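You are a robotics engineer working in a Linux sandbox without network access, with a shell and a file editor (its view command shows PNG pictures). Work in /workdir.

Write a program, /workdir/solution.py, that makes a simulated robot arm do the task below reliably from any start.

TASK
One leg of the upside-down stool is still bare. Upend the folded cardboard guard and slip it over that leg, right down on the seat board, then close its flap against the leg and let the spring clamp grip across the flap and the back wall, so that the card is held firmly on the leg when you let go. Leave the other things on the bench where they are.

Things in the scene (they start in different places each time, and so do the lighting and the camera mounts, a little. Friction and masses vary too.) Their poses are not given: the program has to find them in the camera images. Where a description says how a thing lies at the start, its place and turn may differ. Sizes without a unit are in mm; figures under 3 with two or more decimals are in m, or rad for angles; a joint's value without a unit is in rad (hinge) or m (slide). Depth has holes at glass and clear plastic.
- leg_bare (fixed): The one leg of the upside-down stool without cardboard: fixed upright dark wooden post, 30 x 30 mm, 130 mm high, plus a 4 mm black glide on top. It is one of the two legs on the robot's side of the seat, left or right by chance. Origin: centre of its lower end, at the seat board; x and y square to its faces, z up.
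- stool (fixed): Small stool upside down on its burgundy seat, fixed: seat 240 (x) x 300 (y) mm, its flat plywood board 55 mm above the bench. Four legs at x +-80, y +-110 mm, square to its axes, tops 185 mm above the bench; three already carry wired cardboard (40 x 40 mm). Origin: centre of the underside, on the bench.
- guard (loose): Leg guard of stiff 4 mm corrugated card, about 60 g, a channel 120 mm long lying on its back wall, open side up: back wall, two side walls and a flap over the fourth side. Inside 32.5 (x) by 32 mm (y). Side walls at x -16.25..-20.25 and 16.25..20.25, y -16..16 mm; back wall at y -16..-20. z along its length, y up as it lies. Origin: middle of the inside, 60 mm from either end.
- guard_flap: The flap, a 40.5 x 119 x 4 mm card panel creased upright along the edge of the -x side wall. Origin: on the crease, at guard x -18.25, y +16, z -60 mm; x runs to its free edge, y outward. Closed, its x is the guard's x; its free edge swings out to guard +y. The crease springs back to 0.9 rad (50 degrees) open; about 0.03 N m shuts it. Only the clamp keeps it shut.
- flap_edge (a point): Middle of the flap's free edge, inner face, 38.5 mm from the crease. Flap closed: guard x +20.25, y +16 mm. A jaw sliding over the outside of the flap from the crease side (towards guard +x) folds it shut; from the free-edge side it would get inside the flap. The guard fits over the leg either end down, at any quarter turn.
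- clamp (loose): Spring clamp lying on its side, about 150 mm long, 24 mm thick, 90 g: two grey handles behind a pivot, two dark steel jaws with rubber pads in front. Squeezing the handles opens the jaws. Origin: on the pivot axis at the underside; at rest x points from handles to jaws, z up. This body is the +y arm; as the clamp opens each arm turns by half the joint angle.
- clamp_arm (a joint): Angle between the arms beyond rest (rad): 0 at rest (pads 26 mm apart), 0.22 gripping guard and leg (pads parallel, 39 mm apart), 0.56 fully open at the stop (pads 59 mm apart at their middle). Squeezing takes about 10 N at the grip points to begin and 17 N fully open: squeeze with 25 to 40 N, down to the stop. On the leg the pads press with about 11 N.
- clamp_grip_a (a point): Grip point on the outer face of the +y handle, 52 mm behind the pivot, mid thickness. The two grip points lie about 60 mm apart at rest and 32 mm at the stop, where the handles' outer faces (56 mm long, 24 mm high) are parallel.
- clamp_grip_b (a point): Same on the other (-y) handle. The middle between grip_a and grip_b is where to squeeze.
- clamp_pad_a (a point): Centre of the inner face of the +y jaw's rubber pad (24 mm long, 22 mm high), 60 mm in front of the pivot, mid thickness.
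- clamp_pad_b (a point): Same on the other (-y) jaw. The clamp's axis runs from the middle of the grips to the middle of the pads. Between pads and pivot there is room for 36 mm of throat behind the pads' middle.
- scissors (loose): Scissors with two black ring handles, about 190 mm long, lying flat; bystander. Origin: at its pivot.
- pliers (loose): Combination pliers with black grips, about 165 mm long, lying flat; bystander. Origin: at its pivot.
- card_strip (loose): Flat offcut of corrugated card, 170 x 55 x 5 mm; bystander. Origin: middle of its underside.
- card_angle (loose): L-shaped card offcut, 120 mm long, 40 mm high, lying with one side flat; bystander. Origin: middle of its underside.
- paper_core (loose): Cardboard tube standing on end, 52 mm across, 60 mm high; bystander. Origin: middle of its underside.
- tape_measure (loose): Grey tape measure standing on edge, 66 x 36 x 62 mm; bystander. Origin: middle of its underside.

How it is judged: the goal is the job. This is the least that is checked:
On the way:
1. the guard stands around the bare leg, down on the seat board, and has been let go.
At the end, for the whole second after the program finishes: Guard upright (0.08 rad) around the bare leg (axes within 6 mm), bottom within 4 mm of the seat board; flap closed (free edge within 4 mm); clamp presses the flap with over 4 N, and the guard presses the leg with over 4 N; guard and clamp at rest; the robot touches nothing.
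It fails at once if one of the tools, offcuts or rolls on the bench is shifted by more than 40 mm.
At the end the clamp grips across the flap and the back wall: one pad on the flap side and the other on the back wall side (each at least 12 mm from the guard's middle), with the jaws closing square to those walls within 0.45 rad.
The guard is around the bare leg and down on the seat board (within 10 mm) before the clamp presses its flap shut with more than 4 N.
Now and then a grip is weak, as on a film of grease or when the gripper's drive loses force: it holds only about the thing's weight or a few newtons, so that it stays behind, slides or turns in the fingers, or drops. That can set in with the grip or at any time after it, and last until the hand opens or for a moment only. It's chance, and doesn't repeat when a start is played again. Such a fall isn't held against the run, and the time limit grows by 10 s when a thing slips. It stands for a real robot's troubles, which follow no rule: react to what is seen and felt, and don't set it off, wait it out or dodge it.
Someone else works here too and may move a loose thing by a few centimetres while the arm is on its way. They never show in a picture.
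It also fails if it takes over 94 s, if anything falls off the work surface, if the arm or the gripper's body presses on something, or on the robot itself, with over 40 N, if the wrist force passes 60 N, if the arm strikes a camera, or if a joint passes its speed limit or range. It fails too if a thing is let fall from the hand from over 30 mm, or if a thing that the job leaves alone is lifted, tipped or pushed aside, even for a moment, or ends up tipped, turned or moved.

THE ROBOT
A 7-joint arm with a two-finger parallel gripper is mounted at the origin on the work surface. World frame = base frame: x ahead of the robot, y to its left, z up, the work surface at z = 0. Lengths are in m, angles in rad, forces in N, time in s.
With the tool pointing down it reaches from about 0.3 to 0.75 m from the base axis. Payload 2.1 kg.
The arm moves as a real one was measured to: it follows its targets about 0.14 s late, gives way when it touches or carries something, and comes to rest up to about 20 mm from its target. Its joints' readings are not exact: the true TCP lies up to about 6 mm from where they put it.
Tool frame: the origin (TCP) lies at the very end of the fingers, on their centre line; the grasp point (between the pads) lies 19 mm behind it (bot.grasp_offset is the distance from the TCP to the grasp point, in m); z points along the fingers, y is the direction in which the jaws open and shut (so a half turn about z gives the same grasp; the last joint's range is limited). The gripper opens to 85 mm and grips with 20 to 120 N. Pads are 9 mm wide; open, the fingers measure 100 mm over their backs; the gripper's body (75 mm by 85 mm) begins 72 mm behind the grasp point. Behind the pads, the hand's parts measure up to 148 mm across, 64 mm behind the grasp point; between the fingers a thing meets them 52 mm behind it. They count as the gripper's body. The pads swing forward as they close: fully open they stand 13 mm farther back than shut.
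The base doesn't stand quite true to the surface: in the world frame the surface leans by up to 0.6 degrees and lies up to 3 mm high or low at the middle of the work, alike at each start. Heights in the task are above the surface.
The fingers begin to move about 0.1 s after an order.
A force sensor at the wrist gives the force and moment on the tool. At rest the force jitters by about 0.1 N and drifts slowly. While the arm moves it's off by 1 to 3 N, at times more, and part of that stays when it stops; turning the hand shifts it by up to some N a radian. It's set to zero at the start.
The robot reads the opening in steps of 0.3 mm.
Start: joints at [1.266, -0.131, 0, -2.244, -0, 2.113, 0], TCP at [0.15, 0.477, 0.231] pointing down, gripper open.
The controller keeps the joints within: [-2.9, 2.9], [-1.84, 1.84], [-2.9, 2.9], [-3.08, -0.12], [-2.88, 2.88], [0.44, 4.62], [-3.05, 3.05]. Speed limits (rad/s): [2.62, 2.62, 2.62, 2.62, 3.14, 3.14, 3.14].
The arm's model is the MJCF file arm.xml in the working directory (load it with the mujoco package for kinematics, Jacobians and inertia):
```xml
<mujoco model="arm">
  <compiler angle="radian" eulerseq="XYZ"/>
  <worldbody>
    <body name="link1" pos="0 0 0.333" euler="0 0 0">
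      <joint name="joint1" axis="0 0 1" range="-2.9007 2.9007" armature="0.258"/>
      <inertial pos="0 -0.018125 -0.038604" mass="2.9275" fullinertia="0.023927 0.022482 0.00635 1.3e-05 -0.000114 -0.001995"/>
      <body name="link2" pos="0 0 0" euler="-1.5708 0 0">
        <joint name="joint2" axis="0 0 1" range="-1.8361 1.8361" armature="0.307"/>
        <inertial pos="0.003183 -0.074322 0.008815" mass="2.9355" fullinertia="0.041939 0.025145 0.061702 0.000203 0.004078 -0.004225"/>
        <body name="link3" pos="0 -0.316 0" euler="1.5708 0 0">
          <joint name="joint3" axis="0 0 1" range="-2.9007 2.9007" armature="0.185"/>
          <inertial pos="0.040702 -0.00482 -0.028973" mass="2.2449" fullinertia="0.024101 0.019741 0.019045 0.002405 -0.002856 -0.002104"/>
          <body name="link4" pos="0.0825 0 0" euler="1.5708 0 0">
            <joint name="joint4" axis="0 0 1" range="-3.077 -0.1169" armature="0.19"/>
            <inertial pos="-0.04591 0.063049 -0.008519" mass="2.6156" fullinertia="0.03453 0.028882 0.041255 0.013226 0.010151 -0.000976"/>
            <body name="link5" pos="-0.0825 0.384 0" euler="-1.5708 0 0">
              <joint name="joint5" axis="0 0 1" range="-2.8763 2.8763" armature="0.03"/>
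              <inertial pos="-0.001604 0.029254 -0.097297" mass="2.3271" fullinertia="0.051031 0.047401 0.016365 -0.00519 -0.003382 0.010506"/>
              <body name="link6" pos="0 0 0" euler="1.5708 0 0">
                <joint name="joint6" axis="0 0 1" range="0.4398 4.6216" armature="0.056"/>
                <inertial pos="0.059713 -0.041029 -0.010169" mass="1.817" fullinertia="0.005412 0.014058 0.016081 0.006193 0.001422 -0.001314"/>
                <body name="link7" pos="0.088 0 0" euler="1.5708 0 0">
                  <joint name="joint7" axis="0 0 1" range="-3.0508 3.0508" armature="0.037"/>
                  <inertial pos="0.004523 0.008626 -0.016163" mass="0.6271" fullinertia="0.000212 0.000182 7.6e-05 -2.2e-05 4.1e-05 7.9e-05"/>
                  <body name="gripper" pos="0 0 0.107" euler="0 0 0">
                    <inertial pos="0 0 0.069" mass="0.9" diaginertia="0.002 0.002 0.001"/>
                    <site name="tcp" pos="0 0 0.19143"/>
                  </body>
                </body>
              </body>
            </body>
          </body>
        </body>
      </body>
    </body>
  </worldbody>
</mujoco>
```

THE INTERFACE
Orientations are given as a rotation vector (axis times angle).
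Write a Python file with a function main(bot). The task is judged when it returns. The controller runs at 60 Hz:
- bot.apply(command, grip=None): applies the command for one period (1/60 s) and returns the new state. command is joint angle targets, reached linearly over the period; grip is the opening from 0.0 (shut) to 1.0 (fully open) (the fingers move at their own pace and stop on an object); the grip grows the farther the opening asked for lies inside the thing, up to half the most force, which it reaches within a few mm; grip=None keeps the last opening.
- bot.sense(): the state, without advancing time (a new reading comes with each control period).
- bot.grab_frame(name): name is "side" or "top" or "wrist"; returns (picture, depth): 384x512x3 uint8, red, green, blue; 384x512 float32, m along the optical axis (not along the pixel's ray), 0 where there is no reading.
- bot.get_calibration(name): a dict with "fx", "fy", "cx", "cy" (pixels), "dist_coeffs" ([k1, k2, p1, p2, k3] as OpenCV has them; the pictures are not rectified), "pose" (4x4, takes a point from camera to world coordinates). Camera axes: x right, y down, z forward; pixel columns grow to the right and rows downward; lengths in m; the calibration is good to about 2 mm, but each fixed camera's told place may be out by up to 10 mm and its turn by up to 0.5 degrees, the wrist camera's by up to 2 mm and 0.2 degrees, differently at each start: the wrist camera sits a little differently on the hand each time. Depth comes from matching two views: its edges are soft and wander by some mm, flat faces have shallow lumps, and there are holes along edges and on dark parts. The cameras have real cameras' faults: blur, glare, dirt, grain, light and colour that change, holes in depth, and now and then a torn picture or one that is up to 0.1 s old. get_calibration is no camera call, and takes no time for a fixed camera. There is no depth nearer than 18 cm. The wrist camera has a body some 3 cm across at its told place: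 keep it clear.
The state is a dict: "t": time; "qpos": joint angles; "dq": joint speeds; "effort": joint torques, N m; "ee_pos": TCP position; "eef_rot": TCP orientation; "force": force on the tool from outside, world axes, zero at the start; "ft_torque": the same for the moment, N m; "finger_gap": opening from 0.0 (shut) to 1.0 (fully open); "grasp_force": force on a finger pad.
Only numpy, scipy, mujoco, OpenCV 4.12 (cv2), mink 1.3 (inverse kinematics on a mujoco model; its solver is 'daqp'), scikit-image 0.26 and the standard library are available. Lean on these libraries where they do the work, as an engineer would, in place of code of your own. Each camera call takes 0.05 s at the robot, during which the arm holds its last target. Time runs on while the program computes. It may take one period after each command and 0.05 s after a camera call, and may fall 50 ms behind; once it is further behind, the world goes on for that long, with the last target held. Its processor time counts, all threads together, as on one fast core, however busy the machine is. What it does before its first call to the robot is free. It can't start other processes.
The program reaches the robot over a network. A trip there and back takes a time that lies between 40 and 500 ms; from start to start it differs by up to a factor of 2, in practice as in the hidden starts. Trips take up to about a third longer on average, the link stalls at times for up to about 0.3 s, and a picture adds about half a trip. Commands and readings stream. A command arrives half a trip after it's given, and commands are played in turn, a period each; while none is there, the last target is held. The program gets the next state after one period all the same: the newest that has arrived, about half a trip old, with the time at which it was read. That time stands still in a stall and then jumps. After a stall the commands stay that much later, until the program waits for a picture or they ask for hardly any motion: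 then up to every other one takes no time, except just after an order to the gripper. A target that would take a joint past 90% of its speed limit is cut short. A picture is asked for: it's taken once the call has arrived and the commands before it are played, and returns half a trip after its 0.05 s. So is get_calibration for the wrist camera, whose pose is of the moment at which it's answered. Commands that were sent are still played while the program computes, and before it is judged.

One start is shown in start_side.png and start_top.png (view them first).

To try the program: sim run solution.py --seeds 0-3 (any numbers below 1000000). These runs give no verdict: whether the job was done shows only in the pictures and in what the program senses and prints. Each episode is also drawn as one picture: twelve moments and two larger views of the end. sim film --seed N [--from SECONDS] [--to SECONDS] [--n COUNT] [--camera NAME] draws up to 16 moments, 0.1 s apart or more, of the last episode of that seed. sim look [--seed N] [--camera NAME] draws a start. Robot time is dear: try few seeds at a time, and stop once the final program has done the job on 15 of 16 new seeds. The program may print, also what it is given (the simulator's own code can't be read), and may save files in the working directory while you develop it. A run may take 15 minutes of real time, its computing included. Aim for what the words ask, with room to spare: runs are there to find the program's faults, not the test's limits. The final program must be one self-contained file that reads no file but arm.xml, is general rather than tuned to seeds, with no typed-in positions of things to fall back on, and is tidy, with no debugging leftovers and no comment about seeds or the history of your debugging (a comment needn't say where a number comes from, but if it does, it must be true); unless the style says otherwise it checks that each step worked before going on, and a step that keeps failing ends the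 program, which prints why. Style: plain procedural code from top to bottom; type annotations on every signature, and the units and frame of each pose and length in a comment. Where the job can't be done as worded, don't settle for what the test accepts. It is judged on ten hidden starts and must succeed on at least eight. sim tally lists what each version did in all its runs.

```bash
cd /workdir; ls -la; sim --help; nproc
```

View /workdir/start_side.png

View /workdir/start_top.png

```text
total 576
drwxr-xr-x  3 agent agent   4096 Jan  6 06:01 .
drwxr-xr-x 23 root  root    4096 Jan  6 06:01 ..
-rw-r--r--  1 agent agent   2515 Jan  1  1970 arm.xml
drwxr-xr-x  2 agent agent   4096 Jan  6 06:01 pics
-rw-r--r--  1 agent agent 368179 Jan  1  1970 start_side.png
-rw-r--r--  1 agent agent 202576 Jan  1  1970 start_top.png
usage: sim [-h] {run,look,film,tally} ...

positional arguments:
  {run,look,film,tally}

options:
  -h, --help            show this help message and exit
4
```

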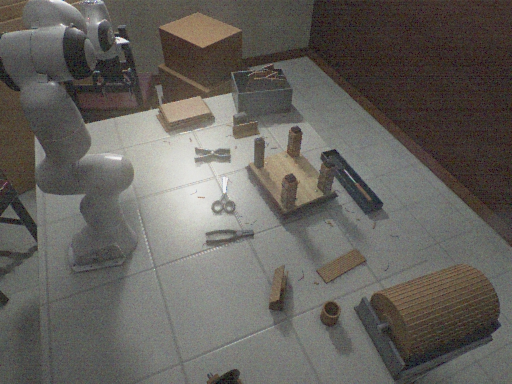

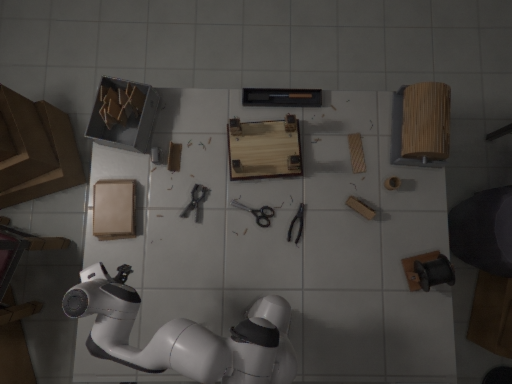

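```bash
cd /workdir; for c in run look film tally; do sim $c --help; done; ls pics; for s in 1 2 3; do sim look --seed $s; done; sim look --seed 1 --camera wrist; ls pics; python -V
```

```text
usage: sim run [-h] [--seeds SEEDS] [--film] program

positional arguments:
  program

options:
  -h, --help     show this help message and exit
  --seeds SEEDS
  --film
usage: sim look [-h] [--seed SEED] [--camera CAMERA]

options:
  -h, --help       show this help message and exit
  --seed SEED
  --camera CAMERA
usage: sim film [-h] [--seed SEED] [--from START] [--to STOP] [--n N]
                [--camera CAMERA]

options:
  -h, --help       show this help message and exit
  --seed SEED
  --from START
  --to STOP
  --n N
  --camera CAMERA
usage: sim tally [-h] [program]

positional arguments:
  program

options:
  -h, --help  show this help message and exit
picture: /workdir/pics/look_1.png
picture: /workdir/pics/look_2.png
picture: /workdir/pics/look_3.png
picture: /workdir/pics/look_4.png
look_1.png
look_2.png
look_3.png
look_4.png
Python 3.13.15
```

View /workdir/pics/look_1.png

View /workdir/pics/look_2.png

View /workdir/pics/look_3.png

View /workdir/pics/look_4.png

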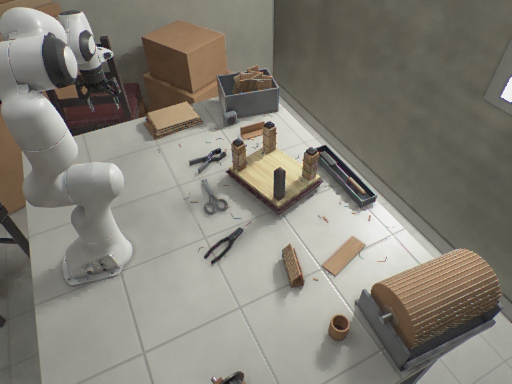

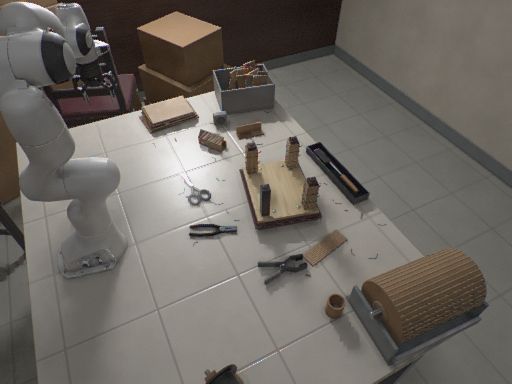

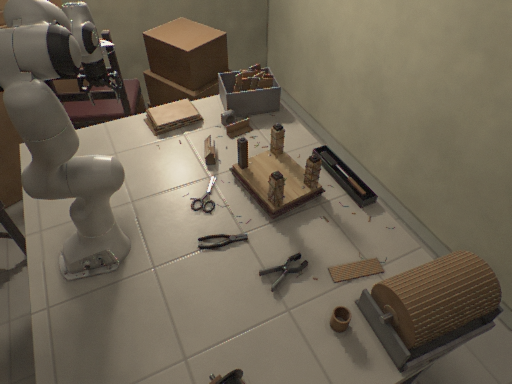

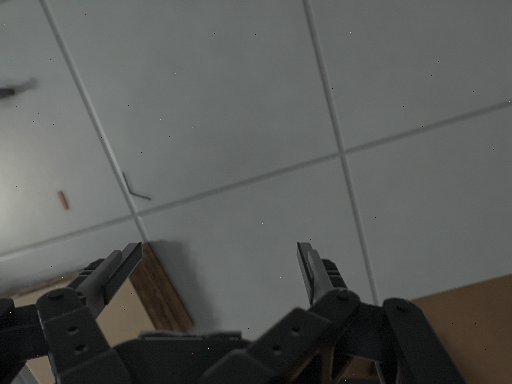

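```bash
mkdir -p /workdir/dev /workdir/data; cd /workdir; cat > dev/explore.py <<'E'
import numpy as np, mujoco, pickle, time, os
from scipy.spatial.transform import Rotation as Ro
m=mujoco.MjModel.from_xml_path('arm.xml'); d=mujoco.MjData(m)
def fk(q):
    d.qpos[:]=q; mujoco.mj_kinematics(m,d); mujoco.mj_comPos(m,d)
    return d.site_xpos[0].copy(), d.site_xmat[0].reshape(3,3).copy()
def ik(p,R,q):
    q=q.copy()
    for i in range(100):
        a,B=fk(q); e=np.r_[p-a,Ro.from_matrix(R@B.T).as_rotvec()]
        if np.linalg.norm(e)<1e-5: break
        J=np.zeros((6,7)); mujoco.mj_jacSite(m,d,J[:3],J[3:],0)
        dq=J.T@np.linalg.solve(J@J.T+1e-4*np.eye(6),e); q+=dq*min(1,.2/abs(dq).max())
    return q
def main(bot):
    log=[];fr=[]
    s=bot.sense(); q=np.array(s['qpos']); print(s, bot.grasp_offset, fk(q))
    def shot(n):
        t0=bot.sense()['t']; im,dp=bot.grab_frame(n); t1=bot.sense()['t']; c=bot.get_calibration(n); s=bot.sense()
        fr.append(dict(n=n,im=im,dp=dp,c=c,s=s)); print(n,t0,t1,s['t'])
    def go(q1,T,g=None):
        nonlocal q
        for i in range(1,int(T*60)+1):
            u=min(1,i/(T*60)); u=u**3*(10-15*u+6*u*u); c=q+(q1-q)*u; log.append((c,bot.apply(c,g)))
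        q=q1
        for i in range(60): log.append((q,bot.apply(q,g)))
    for n in('top','side','wrist'): shot(n)
    print(fr[0]['c'],fr[1]['c'],fr[2]['c'])
    R=np.diag([1.,-1,-1])
    for p in ([.42,.28,.2],[.42,.28,.1],[.42,.28,.3],[.48,.1,.3],[.48,-.1,.3],[.42,-.28,.3],[.42,-.28,.2],[.42,-.28,.1]):
        go(ik(np.array(p),R,q),1.8); shot('wrist'); print(p,bot.sense()['ee_pos'],bot.sense()['force'])
    for g in (0.5,0.0):
        go(q,.2,g); shot('wrist')
    k=len([f for f in os.listdir('data') if f.startswith('ex')])
    pickle.dump((log,fr),open(f'data/ex{k}_{int(time.time()*1000)%100000}.pkl','wb'))
E
time sim run dev/explore.py --seeds 1-2; ls data pics
```

```text
seed 1: ran (29.08 s, 0.2 s of it while the program computed)
  peaks (forces smoothed over 0.04 s; joint_speed as a share of its limit): {'wrist_N': 1.02, 'joint_speed': 0.18}
  printed:
    {'t': 0.0, 'qpos': array([ 1.26600014e+00, -1.31431976e-01, -3.00560982e-06, -2.24476286e+00,
            3.36654335e-07,  2.11247600e+00, -7.47166451e-07]), 'dq': array([-1.30615007e-03, -1.54197251e-05,  1.70217867e-03,  1.48612885e-03,
            9.86994930e-04,  9.34458676e-04,  6.93560827e-04]), 'effort': array([  0.07448884, -26.30521713,  -0.04837969,  23.37605399,
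             0.69466359,   2.46451797,  -0.06171573]), 'ee_pos': array([0.14992297, 0.47654766, 0.23097627]), 'eef_rot': array([ 2.53252397e+00,  1.85815816e+00, -1.08314779e-03]), 'force': array([0., 0., 0.]), 'ft_torque': array([ 0.00265466, -0.00607375,  0.00179698]), 'grasp_force': 0.0, 'finger_gap': 1.001030444964871} 0.0187 (array([0.1499189 , 0.47654893, 0.23097227]), array([[ 3.00100030e-01,  9.53907701e-01, -2.64150974e-04],
           [ 9.53907355e-01, -3.00100146e-01, -8.13094427e-04],
           [-8.54888781e-04, -7.96589523e-06, -9.99999635e-01]]))
    top 0.0 0.175 0.175
    side 0.175 0.325 0.325
    wrist 0.325 0.475 0.55
    {'fx': 391.36, 'fy': 391.36, 'cx': 280.46, 'cy': 178.45999999999998, 'dist_coeffs': array([0.0271, 0.    , 0.    , 0.    , 0.    ]), 'pose': array([[-1.97860680e-02, -9.86426465e-01,  1.63007180e-01,
             2.78276492e-01],
           [-9.99798736e-01,  2.00620330e-02,  4.68348958e-05,
            -2.18038702e-02],
           [-3.31645459e-03, -1.62973446e-01, -9.86624882e-01,
             1.63061951e+00],
           [ 0.00000000e+00,  0.00000000e+00,  0.00000000e+00,
             1.00000000e+00]])} {'fx': 368.848, 'fy': 368.73066666666665, 'cx': 257.58, 'cy': 191.2493333333333, 'dist_coeffs': array([ 7.630e-03, -4.988e-02, -9.000e-05, -4.700e-04,  3.309e-02]), 'pose': array([[ 0.89202015, -0.33664704,  0.30161039,  0.1392805 ],
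           [-0.45169317, -0.63952572,  0.62207727, -0.86591148],
           [-0.01653287, -0.69114081, -0.72253099,  1.0331274 ],
           [ 0.        ,  0.        ,  0.        ,  1.        ]])} {'fx': 312.608, 'fy': 312.192, 'cx': 253.916, 'cy': 192.244, 'dist_coeffs': array([-0.05217,  0.05894,  0.00016,  0.00083, -0.01939]), 'pose': array([[-9.54025628e-01,  2.89019173e-01,  7.93915520e-02,
             1.10422813e-01],
           [ 2.99725042e-01,  9.19951298e-01,  2.52694495e-01,
             4.09925068e-01],
           [-2.80732140e-06,  2.64872661e-01, -9.64283399e-01,
             4.02416726e-01],
           [ 0.00000000e+00,  0.00000000e+00,  0.00000000e+00,
             1.00000000e+00]])}
    wrist 3.35 3.5083 3.575
    [0.42, 0.28, 0.2] [0.41591826 0.28054819 0.20137991] [-0.91360725  0.08424296 -0.06368888]
    wrist 6.375 6.5333 6.6
    [0.42, 0.28, 0.1] [0.42010524 0.27554868 0.10104607] [-0.98233286  0.15392342  0.15461637]
    wrist 9.4 9.5583 9.625
    [0.42, 0.28, 0.3] [0.42243851 0.28182127 0.29251903] [-1.01632331  0.06081905  0.11767569]
    wrist 12.425 12.5833 12.6583
    [0.48, 0.1, 0.3] [0.4868848  0.10540149 0.29521844] [-1.10785402 -0.04729036 -0.02682749]
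    wrist 15.4583 15.6167 15.6833
    [0.48, -0.1, 0.3] [ 0.4877582  -0.0977544   0.29590296] [-1.03252325  0.29670866 -0.05254476]
    wrist 18.4833 18.6417 18.7083
    [0.42, -0.28, 0.3] [ 0.42531575 -0.27717792  0.29227653] [-1.03972086  0.02838435 -0.01395673]
    wrist 21.5083 21.6667 21.7417
    [0.42, -0.28, 0.2] [ 0.41560056 -0.28021541  0.20247622] [-1.17839675 -0.1633774   0.14977934]
    wrist 24.5417 24.7 24.7667
    [0.42, -0.28, 0.1] [ 0.41813341 -0.27834516  0.10120236] [-0.79129067  0.02676452  0.05499755]
    wrist 25.9667 26.1167 26.1833
    wrist 27.3833 27.5417 27.6083
seed 2: ran (28.09 s)
  peaks (forces smoothed over 0.04 s; joint_speed as a share of its limit): {'wrist_N': 1.02, 'joint_speed': 0.18}; upsets: ['guard was moved 19 mm at 4.2 s']
  printed:
    {'t': 0.0, 'qpos': array([ 1.26600212e+00, -1.31431925e-01, -2.05957827e-06, -2.24476154e+00,
           -1.26366341e-06,  2.11247718e+00,  2.33108855e-07]), 'dq': array([ 0.00076011,  0.00054269,  0.00103017, -0.00074378,  0.00081431,
            0.00022071,  0.00026116]), 'effort': array([  0.0726274 , -26.31642601,  -0.06663094,  23.36138421,
             0.68713114,   2.46065664,  -0.07473333]), 'ee_pos': array([0.14992219, 0.47654886, 0.23097695]), 'eef_rot': array([ 2.53252160e+00,  1.85816180e+00, -1.07864668e-03]), 'force': array([0., 0., 0.]), 'ft_torque': array([ 0.00066857,  0.00348796, -0.00189967]), 'grasp_force': 0.0, 'finger_gap': 1.001030444964871} 0.0187 (array([0.14991812, 0.47655014, 0.23097295]), array([[ 3.00097396e-01,  9.53908530e-01, -2.61985068e-04],
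           [ 9.53908186e-01, -3.00097510e-01, -8.11200448e-04],
           [-8.52432094e-04, -6.47055914e-06, -9.99999637e-01]]))
    top 0.0 0.1 0.1
    side 0.1 0.2083 0.2083
    wrist 0.2083 0.325 0.3667
    {'fx': 391.36, 'fy': 391.36, 'cx': 280.46, 'cy': 178.45999999999998, 'dist_coeffs': array([0.0271, 0.    , 0.    , 0.    , 0.    ]), 'pose': array([[ 0.01377136, -0.98661571,  0.16248015,  0.29319254],
           [-0.99961491, -0.01749945, -0.02153602, -0.00671711],
           [ 0.02409109, -0.162121  , -0.98647676,  1.64035988],
           [ 0.        ,  0.        ,  0.        ,  1.        ]])} {'fx': 368.848, 'fy': 368.73066666666665, 'cx': 257.58, 'cy': 191.2493333333333, 'dist_coeffs': array([ 7.630e-03, -4.988e-02, -9.000e-05, -4.700e-04,  3.309e-02]), 'pose': array([[ 0.89430316, -0.31743258,  0.3153703 ,  0.13661474],
           [-0.44721939, -0.65726778,  0.606625  , -0.85941398],
           [ 0.0147202 , -0.68354636, -0.72975865,  1.05555682],
           [ 0.        ,  0.        ,  0.        ,  1.        ]])} {'fx': 312.608, 'fy': 312.192, 'cx': 253.916, 'cy': 192.244, 'dist_coeffs': array([-0.05217,  0.05894,  0.00016,  0.00083, -0.01939]), 'pose': array([[-9.54025632e-01,  2.89019209e-01,  7.93913700e-02,
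             1.10423929e-01],
           [ 2.99725029e-01,  9.19951324e-01,  2.52694416e-01,
             4.09925902e-01],
           [-2.65558138e-06,  2.64872531e-01, -9.64283435e-01,
             4.02417469e-01],
           [ 0.00000000e+00,  0.00000000e+00,  0.00000000e+00,
             1.00000000e+00]])}
    wrist 3.1667 3.2833 3.3333
    [0.42, 0.28, 0.2] [0.41592019 0.28054823 0.20138071] [-0.47158886 -0.04545094  0.12260102]
    wrist 6.1333 6.25 6.2917
    [0.42, 0.28, 0.1] [0.42011732 0.27554031 0.10095414] [-0.57216749 -0.1786991   0.31716986]
    wrist 9.0917 9.2083 9.25
    [0.42, 0.28, 0.3] [0.42243986 0.28182108 0.29251904] [-0.23289277 -0.31667112 -0.04757123]
    wrist 12.05 12.1667 12.2083
    [0.48, 0.1, 0.3] [0.48688719 0.10539553 0.29521783] [-0.17124647 -0.2508446  -0.01842328]
    wrist 15.0083 15.125 15.1667
    [0.48, -0.1, 0.3] [ 0.48775956 -0.09776224  0.29589559] [-0.32478568 -0.02662424 -0.11997782]
    wrist 17.9667 18.0833 18.125
    [0.42, -0.28, 0.3] [ 0.42531498 -0.2771778   0.29227603] [-0.39088465 -0.2257576  -0.12229938]
    wrist 20.925 21.0417 21.0833
    [0.42, -0.28, 0.2] [ 0.41560155 -0.28021323  0.20247591] [-0.21867046 -0.05768253 -0.14840158]
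    wrist 23.8833 24.0 24.0417
    [0.42, -0.28, 0.1] [ 0.41813404 -0.27834678  0.10120334] [-0.60419696 -0.25201059  0.23885931]
    wrist 25.2417 25.375 25.4167
    wrist 26.6167 26.7333 26.775
seed 1 drawn, picture: /workdir/pics/film_2_1.png
seed 2 drawn, picture: /workdir/pics/film_2_2.png
2 run
data:
ex0_84842.pkl
ex1_86177.pkl

pics:
film_2_1.png
film_2_2.png
look_1.png
look_2.png
look_3.png
look_4.png

real	1m14.257s
user	0m0.033s
sys	0m0.156s
```

```bash
cd /workdir; cat > dev/v1.py <<'E'
import pickle,glob,cv2,numpy as np
from scipy.spatial.transform import Rotation as Ro
np.set_printoptions(precision=4,suppress=True,linewidth=150)
for k,f in enumerate(sorted(glob.glob('data/ex*'))):
    log,fr=pickle.load(open(f,'rb'))
    t=[]
    for i in (0,3,4,6,7,9,10,12):
        F=fr[i]; d=F['dp']; m=np.median(d[d>0]); dv=cv2.applyColorMap(np.clip((d-m+.2)/.25*255,0,255).astype('u1'),cv2.COLORMAP_TURBO); dv[d==0]=0
        t.append(np.hstack([F['im'][...,::-1],dv]))
    cv2.imwrite(f'pics/a{k}.png',np.vstack([np.hstack(t[i:i+2]) for i in range(0,8,2)]))
    for F in fr[2:5]:
        T=np.eye(4);T[:3,:3]=Ro.from_rotvec(F['s']['eef_rot']).as_matrix();T[:3,3]=F['s']['ee_pos']
        print((np.linalg.inv(T)@F['c']['pose'])[:3])
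import sys
C=np.array([l[0] for l in log]);Q=np.array([l[1]['qpos'] for l in log])
for i in range(0,168*4,12): print(i,(Q[i]-C[i])*1000, log[i][1]['force'])
E
python dev/v1.py; python -c "import matplotlib"
```

View /workdir/pics/a0.png

View /workdir/pics/film_2_2.png

```text
[[-0.0004  0.9641  0.2657 -0.0756]
 [-1.     -0.0004 -0.0001 -0.0177]
 [ 0.     -0.2657  0.9641 -0.1714]]
[[-0.0004  0.9641  0.2657 -0.0756]
 [-1.     -0.0004 -0.0001 -0.0177]
 [ 0.     -0.2657  0.9641 -0.1714]]
[[-0.0004  0.9641  0.2657 -0.0756]
 [-1.     -0.0004 -0.0001 -0.0177]
 [ 0.     -0.2657  0.9641 -0.1714]]
[[-0.0004  0.9641  0.2657 -0.0756]
 [-1.     -0.0004 -0.0001 -0.0177]
 [ 0.     -0.2657  0.9641 -0.1714]]
[[-0.0004  0.9641  0.2657 -0.0756]
 [-1.     -0.0004 -0.0001 -0.0177]
 [ 0.     -0.2657  0.9641 -0.1714]]
[[-0.0004  0.9641  0.2657 -0.0756]
 [-1.     -0.0004 -0.0001 -0.0177]
 [ 0.     -0.2657  0.9641 -0.1714]]
0 [ 0.0006 -0.0007  0.0021 -0.0007  0.0003  0.0002 -0.003 ] [-0.2249 -0.0791  0.1613]
12 [ 5.5918 -0.6693  4.1252  0.3831  0.4294 -1.1394 -8.8141] [0.0197 0.0724 0.0458]
24 [ 28.3921  -3.9295  18.2852   1.6687   2.5172  -6.6932 -46.7879] [-0.9811 -0.1641  0.2795]
36 [ 52.937  -10.1159  34.3344   3.0887   6.6284 -17.624  -88.2426] [-1.4509  0.5951  1.2492]
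48 [  68.5281  -13.8891   44.385     6.0695   12.2503  -28.3475 -124.0071] [-1.541  -0.5286 -0.5249]
60 [  71.1846  -11.5339   45.5697    9.0197   18.3617  -29.853  -143.2707] [-0.022  -0.4386 -1.4157]
72 [  60.4785   -6.8448   37.8133   10.7321   23.6417  -28.0651 -139.9935] [ 0.1582  1.0759 -0.1623]
84 [  39.6185   -3.6416   23.4237    9.9145   24.7282  -24.7527 -114.6975] [ 0.6027 -0.3577 -0.7694]
96 [ 15.8331  -2.4626   7.4521   7.0088  24.5495 -20.7343 -77.3684] [-0.3248 -0.556  -0.3505]
108 [  0.286   -2.2726  -2.4963   4.4424  24.5273 -17.7602 -45.0589] [ 0.3013 -0.2477 -0.0047]
120 [ -1.0103  -2.2117  -3.0841   4.0118  24.5272 -17.1958 -31.9159] [-0.5169 -0.2556 -0.0388]
132 [ -1.0099  -2.1875  -3.084    4.0104  24.5289 -17.1538 -29.6243] [-0.5081 -0.3067  0.0427]
144 [ -1.0115  -2.181   -3.0799   4.0096  24.5275 -17.1436 -29.2881] [-0.4055 -0.2562 -0.0552]
156 [ -1.0121  -2.1816  -3.0821   4.0102  24.5275 -17.1411 -29.2394] [-0.5799 -0.3128  0.0948]
168 [ -1.0101  -2.1844  -3.0824   4.0108  24.5262 -17.1399 -29.2318] [-0.3232 -0.3125  0.1174]
180 [ -1.0336  -4.5958  -3.0175   5.3339  23.5469 -20.7095 -28.5139] [-0.2876 -0.3016  0.1674]
192 [ -1.1435 -14.5562  -2.6988   9.8014  18.7523 -33.6161 -25.0113] [-0.5973 -0.1666  0.6195]
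204 [ -1.3613 -27.735   -2.0753  14.2988   9.3206 -49.0725 -18.1215] [-0.0614 -0.1004  0.6468]
216 [ -1.6539 -36.7133  -1.2233  17.1308  -3.5837 -59.7873  -8.6934] [-0.8844 -0.1651  0.3465]
228 [ -1.9765 -38.1368  -0.2939  17.9597 -17.6153 -62.4876   1.5578] [-0.5776 -0.1549 -0.147 ]
240 [ -2.2622 -32.4441   0.5348  16.4232 -29.8354 -56.7083  10.6666] [-0.2665 -0.0386 -0.1913]
252 [ -2.4596 -21.7473   1.1084  12.7619 -31.8114 -44.2035  17.0211] [-0.1256 -0.2136 -0.1776]
264 [ -2.5554  -9.6046   1.3767   8.3584 -29.6517 -29.3243  19.9674] [-0.4758 -0.1966 -0.4625]
276 [ -2.5674  -1.6138   1.4165   5.3795 -27.6198 -19.184   20.4146] [-0.492  -0.4882 -0.2714]
288 [ -2.5692  -0.9106   1.4156   5.105  -27.2334 -17.7533  20.4138] [-0.386  -0.242   0.2197]
300 [ -2.5689  -0.9113   1.4174   5.1042 -27.1982 -17.6366  20.4155] [-0.3259 -0.4826  0.0144]
312 [ -2.5688  -0.9118   1.4169   5.1034 -27.1944 -17.6274  20.4147] [-0.3922 -0.5196  0.1521]
324 [ -2.5688  -0.9113   1.4155   5.102  -27.191  -17.625   20.4162] [-0.5101 -0.1915  0.1169]
336 [ -2.5685  -0.9087   1.4171   5.1017 -27.1894 -17.6184  20.4152] [-0.5546 -0.1336  0.0623]
348 [ -2.8082   2.8524   1.399    1.2928 -25.8677 -10.1964  19.4102] [-0.4466 -0.2268  0.2456]
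360 [ -3.9788  21.241    1.313  -17.0829 -19.3935  26.0521  14.5093] [-0.2607 -0.4889 -0.3054]
372 [ -6.2857  54.5463   1.1504 -38.1719  -6.6506  87.0356   4.8611] [-0.7593 -0.233  -0.4063]
384 [ -9.4209  76.1437   0.9233 -45.7816  10.7768 114.6919  -8.3434] [0.3441 0.0132 0.0191]
396 [-11.5117  76.5371   0.6777 -46.6858  29.7266 116.9407 -22.6947] [-0.1008 -0.2137  0.2111]
408 [-12.5477  64.2958   0.4576 -41.9971  38.5601 102.3137 -35.4491] [ 0.6204 -0.231  -0.4131]
420 [-13.7057  45.5704   0.3076 -31.2885  35.805   75.5107 -39.6394] [-0.465  -0.4968 -0.0498]
432 [-13.6059  25.7555   0.234  -17.7554  30.4195  44.7596 -36.1309] [-0.9527 -0.7269  0.6772]
444 [-13.2463  13.4409   0.2255  -8.0726  26.692   23.97   -32.9304] [-0.0714 -0.2512  0.8989]
456 [-12.989   12.6582   0.2241  -6.8639  25.9336  20.9347 -32.0568] [-0.3931 -0.0934 -0.1626]
468 [-12.6951  12.6575   0.2239  -6.863   25.8004  20.6823 -31.7563] [-0.4863 -0.3645 -0.2   ]
480 [-12.6932  12.6563   0.2229  -6.8645  25.7853  20.669  -31.7486] [-0.2866 -0.2816 -0.1263]
492 [-12.6955  12.6557   0.2245  -6.8667  25.7835  20.6671 -31.7506] [-0.3271 -0.142  -0.0617]
504 [-12.6908  12.6579   0.225   -6.8626  25.7822  20.6652 -31.7467] [-0.3064 -0.2374  0.139 ]
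516 [-10.5459  13.6389   3.2566  -6.2135  26.6007  20.7066 -27.0464] [-0.3301 -0.1828 -0.0353]
528 [-0.0621 18.428  17.0267 -3.0378 27.842  20.7399 -4.0843] [-0.4448  0.3725  0.1589]
540 [19.101  27.7996 27.8109  3.2145 27.1456 20.7873 39.6175] [-0.7976  0.5292 -0.2957]
552 [28.4743 37.7533 34.2224 11.7694 28.8425 19.1022 62.161 ] [-0.6431 -0.1785  0.8695]
564 [27.908  43.8414 34.5971 21.0681 30.8465 14.7744 63.6242] [ 0.0288 -0.9088  0.2186]
576 [23.0925 46.5255 28.718  28.7385 30.902   9.8212 54.3436] [-0.5725 -0.3141  0.0644]
588 [15.1142 44.4532 18.1031 28.5051 28.7971  8.5094 37.7342] [ 0.2182 -0.3647 -0.6572]
600 [ 6.3143 39.0513  6.0626 23.8599 25.5635  8.6789 18.971 ] [-0.35   -1.0128  0.007 ]
612 [ 0.955  34.5085 -1.6297 20.0865 23.0356  8.7067  6.8418] [-0.5608 -0.7769  0.2303]
624 [ 0.7001 33.8407 -2.1717 19.0629 22.5622  8.7058  5.809 ] [-0.1514 -0.4489  0.0595]
636 [ 0.7012 33.8404 -2.1701 18.8602 22.5422  8.7043  5.7795] [-0.2845 -0.3238 -0.0145]
648 [ 0.7016 33.8394 -2.1714 18.8539 22.541   8.705   5.7749] [-0.3388 -0.3236  0.202 ]
660 [ 0.7007 33.8406 -2.1717 18.8543 22.541   8.7066  5.7726] [-0.0967 -0.1228  0.0902]
Traceback (most recent call last):
  File "<string>", line 1, in <module>
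    import matplotlib
ModuleNotFoundError: No module named 'matplotlib'
```

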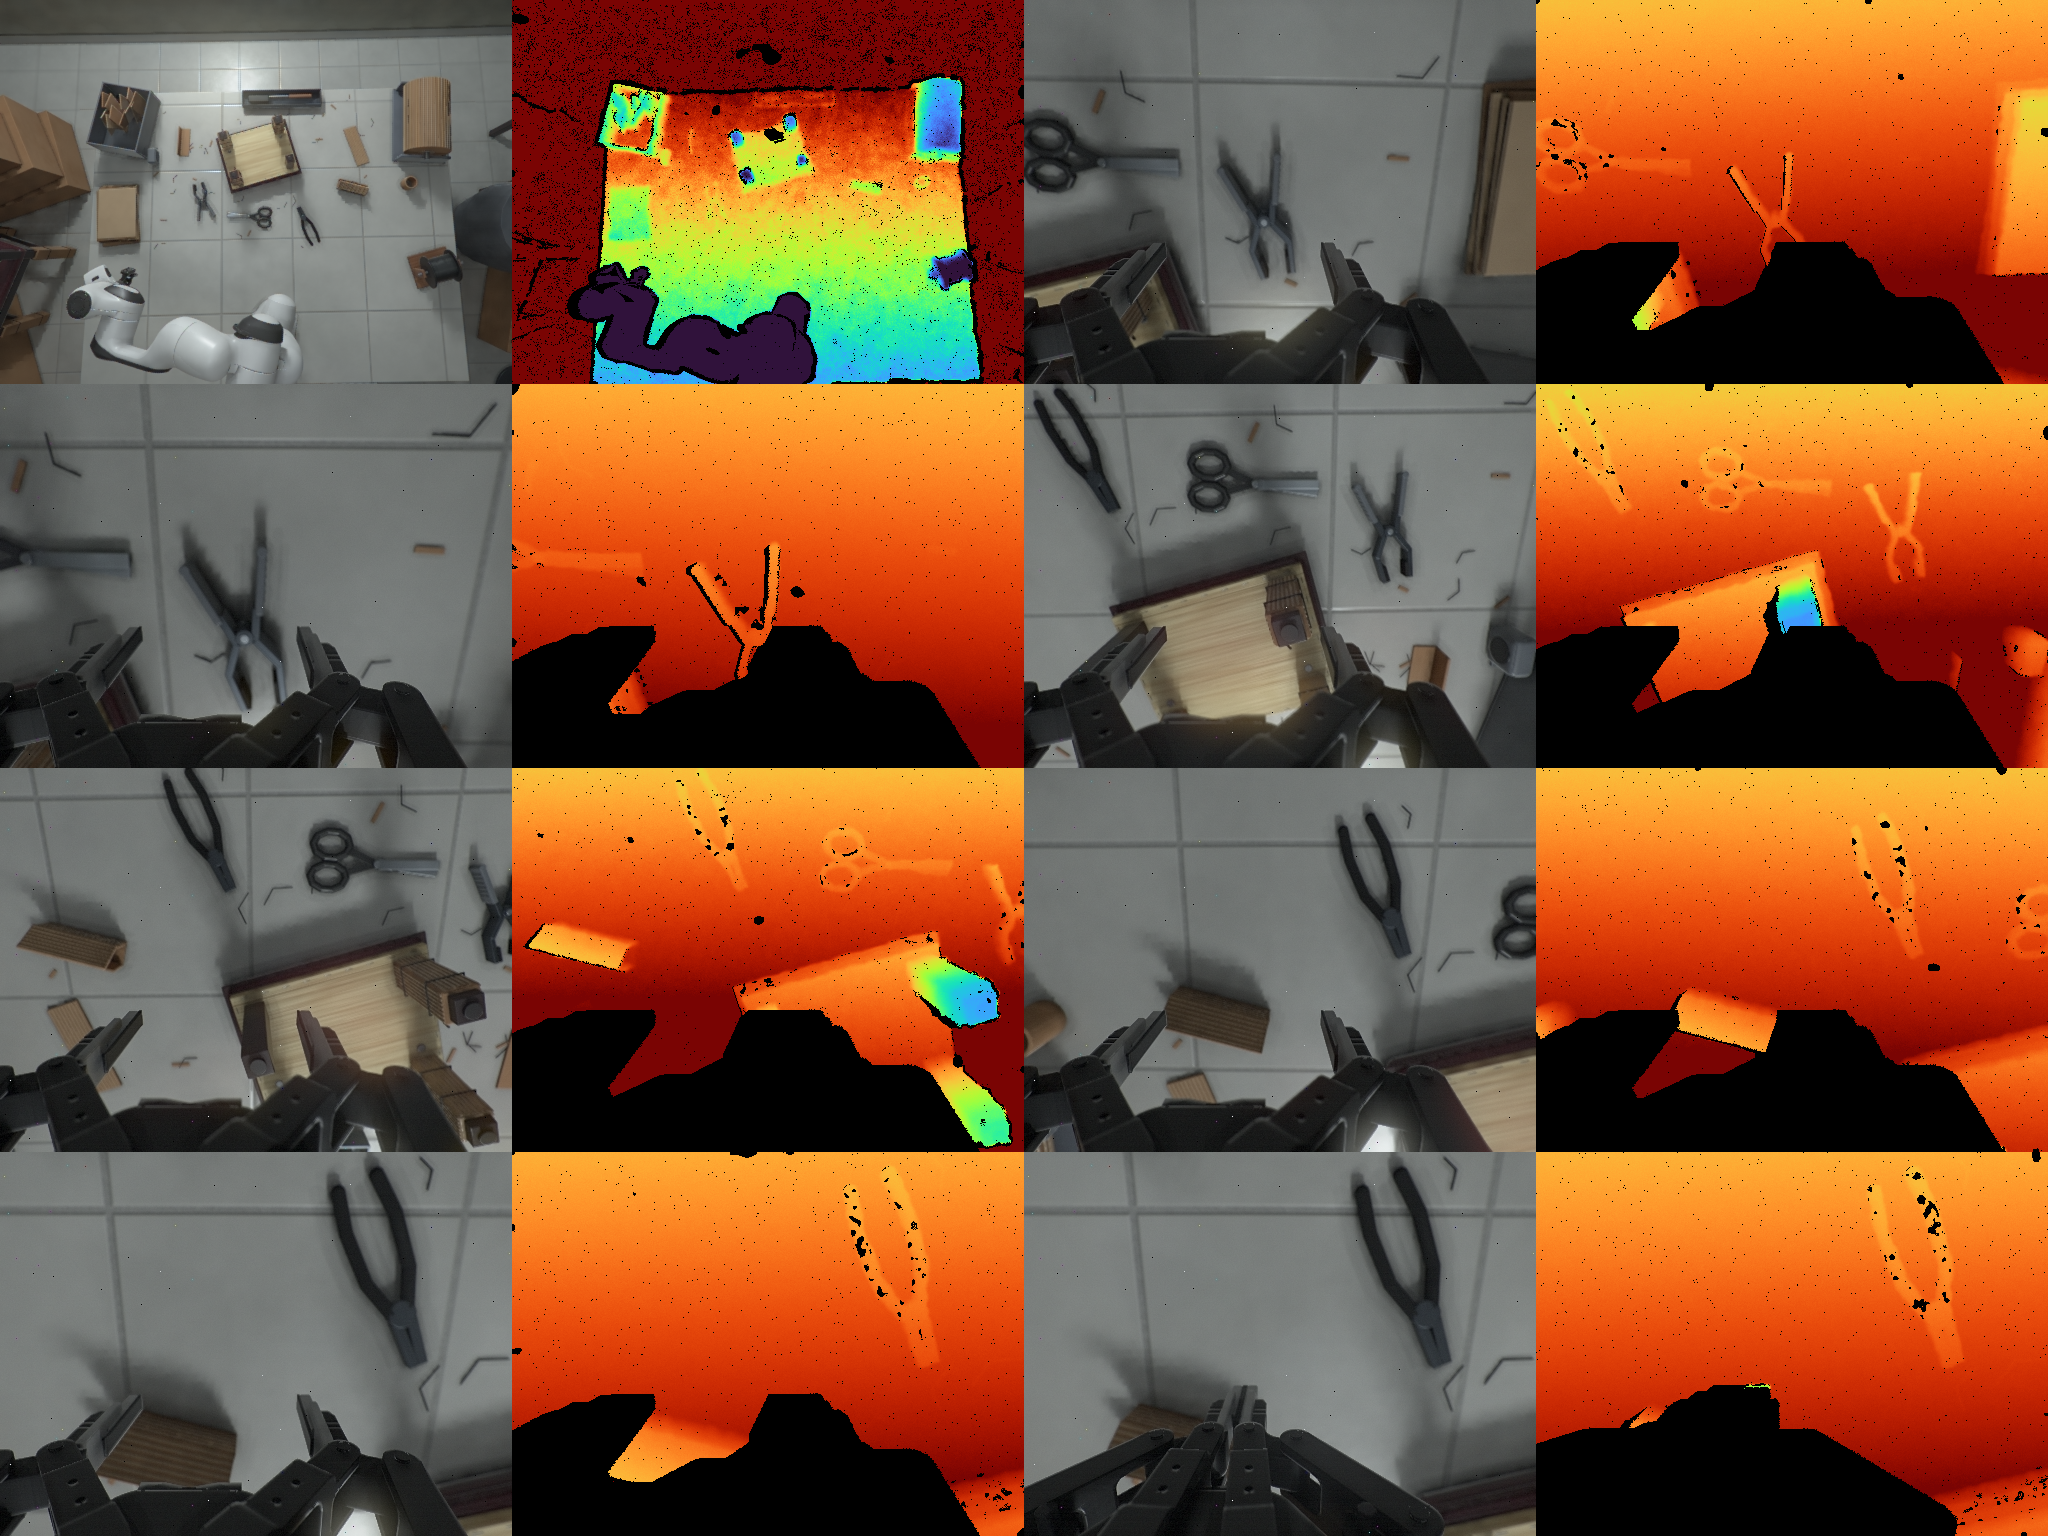

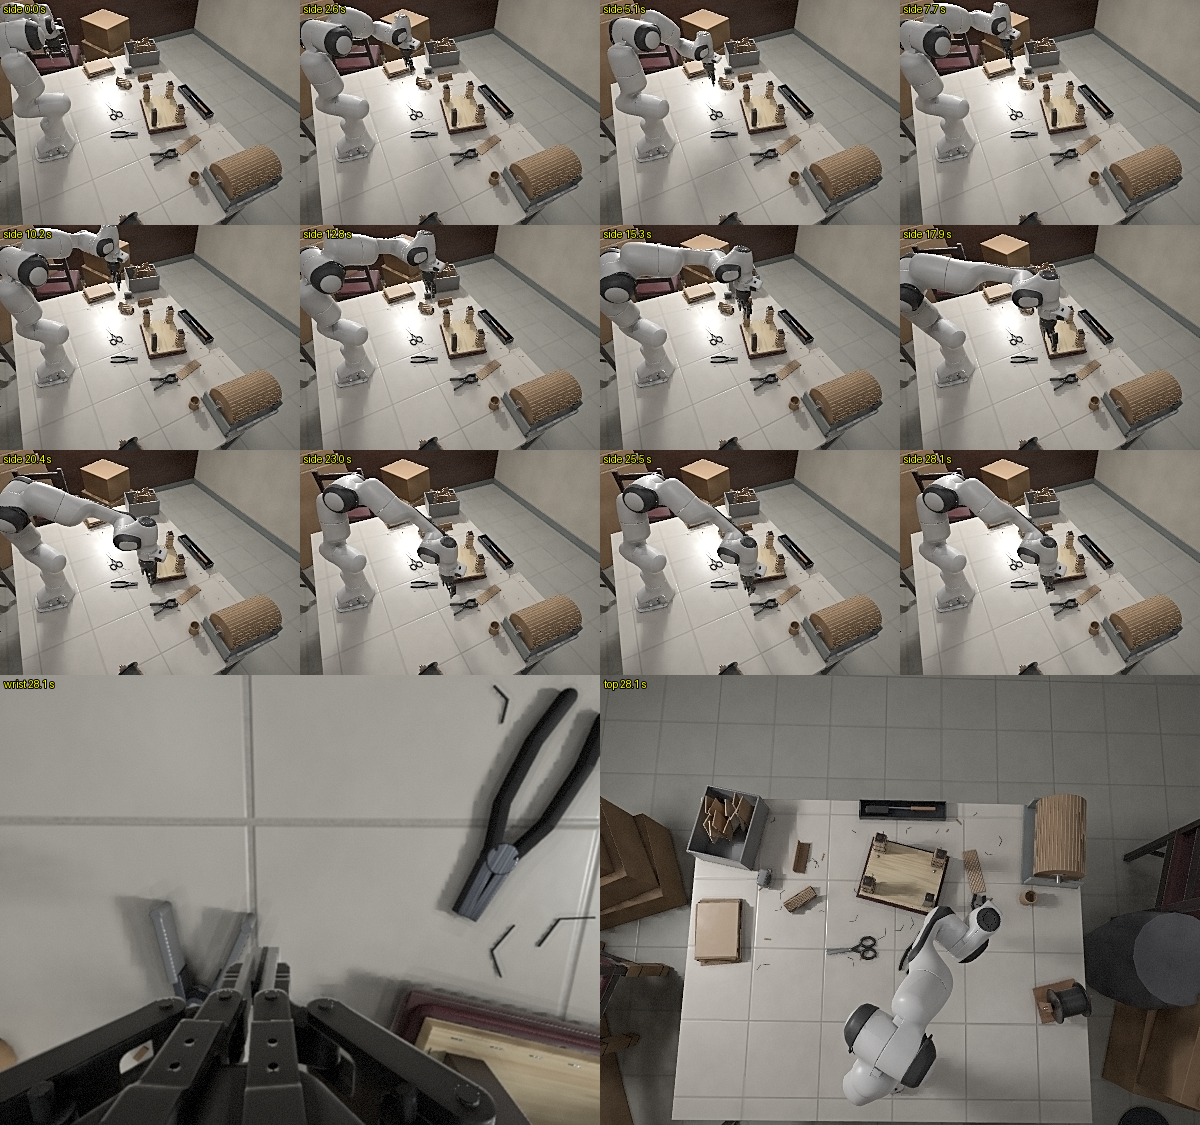

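```bash
cd /workdir; cat > dev/ident.py <<'E'
import pickle,glob,numpy as np,mujoco
np.set_printoptions(precision=3,suppress=True,linewidth=150)
m=mujoco.MjModel.from_xml_path('arm.xml'); d=mujoco.MjData(m)
log,fr=pickle.load(open(sorted(glob.glob('data/ex*'))[1],'rb'))
C=np.array([l[0] for l in log]);S=[l[1] for l in log]
t=np.array([s['t'] for s in S]);print(t[:8],np.unique(np.round(np.diff(t),3),return_counts=True))
Q=np.array([s['qpos'] for s in S]);V=np.array([s['dq'] for s in S]);E=np.array([s['effort'] for s in S])
G=[];JJ=[]
for q,v in zip(Q,V):
    d.qpos[:]=q;d.qvel[:]=v;mujoco.mj_forward(m,d);G.append(d.qfrc_bias.copy())
    J=np.zeros((6,7));mujoco.mj_jacBody(m,d,J[:3],J[3:],m.body('gripper').id);JJ.append(J)
G=np.array(G);JJ=np.array(JJ)
for i in range(160,168*8,168): print(E[i]-G[i],(C[i]-Q[i])*1000)
for lag in range(1,9):
    A=[];b=[]
    for i in range(20,168*8):
        e=C[i-lag]-Q[i];J=JJ[i];v=V[i]
        A.append(np.c_[np.diag(e),J[:3].T@J[:3]@e,J[3:].T@J[3:]@e,np.diag(-v),-J[:3].T@J[:3]@v,-J[3:].T@J[3:]@v]);b.append(E[i]-G[i])
    A=np.vstack(A);b=np.concatenate(b);x=np.linalg.lstsq(A,b)[0];print(lag,x,np.std((A@x-b).reshape(-1,7),0))
for j in range(7):
    k=abs(V[:,j])>.03
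    a=np.gradient(V[:,j])*60
    print(j,np.linalg.lstsq(np.c_[np.sign(V[k,j]),V[k,j],np.ones(k.sum()),a[k]],(E-G)[k,j])[0])
for i in range(168*8,168*8+130,5): print(t[i],S[i]['finger_gap'],S[i]['grasp_force'])
E
python dev/ident.py
```

```text
[0.383 0.4   0.417 0.433 0.45  0.467 0.483 0.5  ] (array([0.   , 0.017, 0.067, 0.175, 0.183, 0.192]), array([   3, 1474,    1,    7,    1,    1]))
[ 0.254  0.236  0.373 -0.041 -1.018  0.604  0.394] [  1.009   2.182   3.081  -4.01  -24.526  17.139  29.234]
[ 0.403 -0.117  0.241 -0.016  1.115  0.6   -0.292] [  2.57    0.91   -1.415  -5.105  27.192  17.626 -20.413]
[ 1.28  -1.829  0.899  1.379 -1.025 -0.393  0.389] [ 12.693 -12.657  -0.222   6.863 -25.783 -20.666  31.748]
[-0.212 -2.492  0.084 -0.044 -1.022 -0.363 -0.393] [ -0.7   -33.837   2.171 -18.853 -22.539  -8.708  -5.773]
[-0.396 -2.302 -0.028 -0.033 -1.03  -0.431 -0.4  ] [ -0.418 -35.87    2.575 -15.809 -24.432 -11.239  -4.672]
[-0.638 -2.165 -0.184  1.546 -1.036 -0.468 -0.382] [  1.955 -28.572   1.139   6.18  -23.485 -23.469  -6.921]
[ 0.654  0.373 -0.696 -0.082  1.12   0.524 -0.395] [ 11.908  16.505 -15.905   2.324  28.837  16.035 -24.524]
[ 0.865  0.19  -1.044 -0.184  1.096  0.504 -0.378] [ 21.335  14.005 -21.247  -4.468  31.058  14.923 -26.626]
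1 [ 44.579  38.185  40.37   19.423  36.135  24.422  10.893 314.024  10.324   8.813   9.195   7.998   5.231   5.      3.223   1.297  39.338   2.016] [0.194 0.193 0.181 0.145 0.076 0.063 0.066]
2 [ 45.756  35.604  41.567  20.808  35.263  24.514  10.435 351.005  13.237   7.969   8.275   7.128   5.355   4.166   2.894   1.148  40.219   2.279] [0.154 0.155 0.14  0.105 0.049 0.038 0.044]
3 [ 46.96   33.044  42.578  22.053  34.375  24.41    9.893 386.593  16.061   7.079   7.425   6.19    5.386   3.351   2.521   0.994  39.724   2.435] [0.109 0.122 0.099 0.069 0.028 0.02  0.031]
4 [ 48.146  30.762  43.336  23.039  33.587  24.19    9.324 418.167  18.528   6.16    6.682   5.214   5.299   2.584   2.124   0.836  37.592   2.455] [0.076 0.101 0.075 0.052 0.021 0.021 0.038]
5 [ 49.251  28.978  43.809  23.682  32.987  23.934   8.787 443.421  20.422   5.231   6.06    4.24    5.084   1.879   1.719   0.678  33.753   2.334] [0.086 0.101 0.097 0.069 0.032 0.033 0.055]
6 [ 50.214  27.801  44.014  23.959  32.611  23.702   8.33  461.153  21.655   4.307   5.547   3.302   4.756   1.238   1.316   0.52   28.382   2.093] [0.132 0.122 0.146 0.101 0.047 0.044 0.071]
7 [ 50.995  27.201  44.016  23.92   32.438  23.523   7.975 471.658  22.286   3.4     5.114   2.424   4.348   0.647   0.917   0.364  21.85    1.769] [0.184 0.155 0.197 0.135 0.062 0.053 0.084]
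8 [ 51.583  27.034  43.904  23.66   32.405  23.39    7.716 476.482  22.481   2.511   4.72    1.607   3.896   0.085   0.522   0.21   14.589   1.402] [0.229 0.191 0.24  0.167 0.077 0.061 0.095]
0 [ 0.815 -1.743  0.038  2.443]
1 [ 1.481  0.033 -1.078  1.777]
2 [ 0.315 -1.624 -0.315  2.338]
3 [0.811 0.508 0.676 1.505]
4 [ 1.077 -0.108  0.049  0.061]
5 [ 0.491 -0.082  0.073 -0.019]
6 [ 0.386 -0.056 -0.013  0.031]
24.0583 1.001030444964871 0.0
24.1417 1.001030444964871 0.0
24.225 0.9432786885245902 0.0
24.3083 0.7988992974238875 0.0
24.3917 0.651311475409836 0.0
24.475 0.5101405152224824 0.0
24.5583 0.5005152224824355 0.0
24.6417 0.5005152224824355 0.0
24.725 0.5005152224824355 0.0
24.8083 0.5005152224824355 0.0
24.8917 0.5005152224824355 0.0
24.975 0.5005152224824355 0.0
25.0583 0.5005152224824355 0.0
25.1417 0.5005152224824355 0.0
25.225 0.5005152224824355 0.0
25.4833 0.5005152224824355 0.0
25.5667 0.49409836065573765 0.0
25.65 0.356135831381733 0.0
25.7333 0.21175644028103044 0.0
25.8167 0.06416861826697892 0.0
25.9 0.0 0.0
25.9833 0.0 0.0
26.0667 0.0 0.0
26.15 0.0 0.0
26.2333 0.0 0.0
26.3167 0.0 0.0
```

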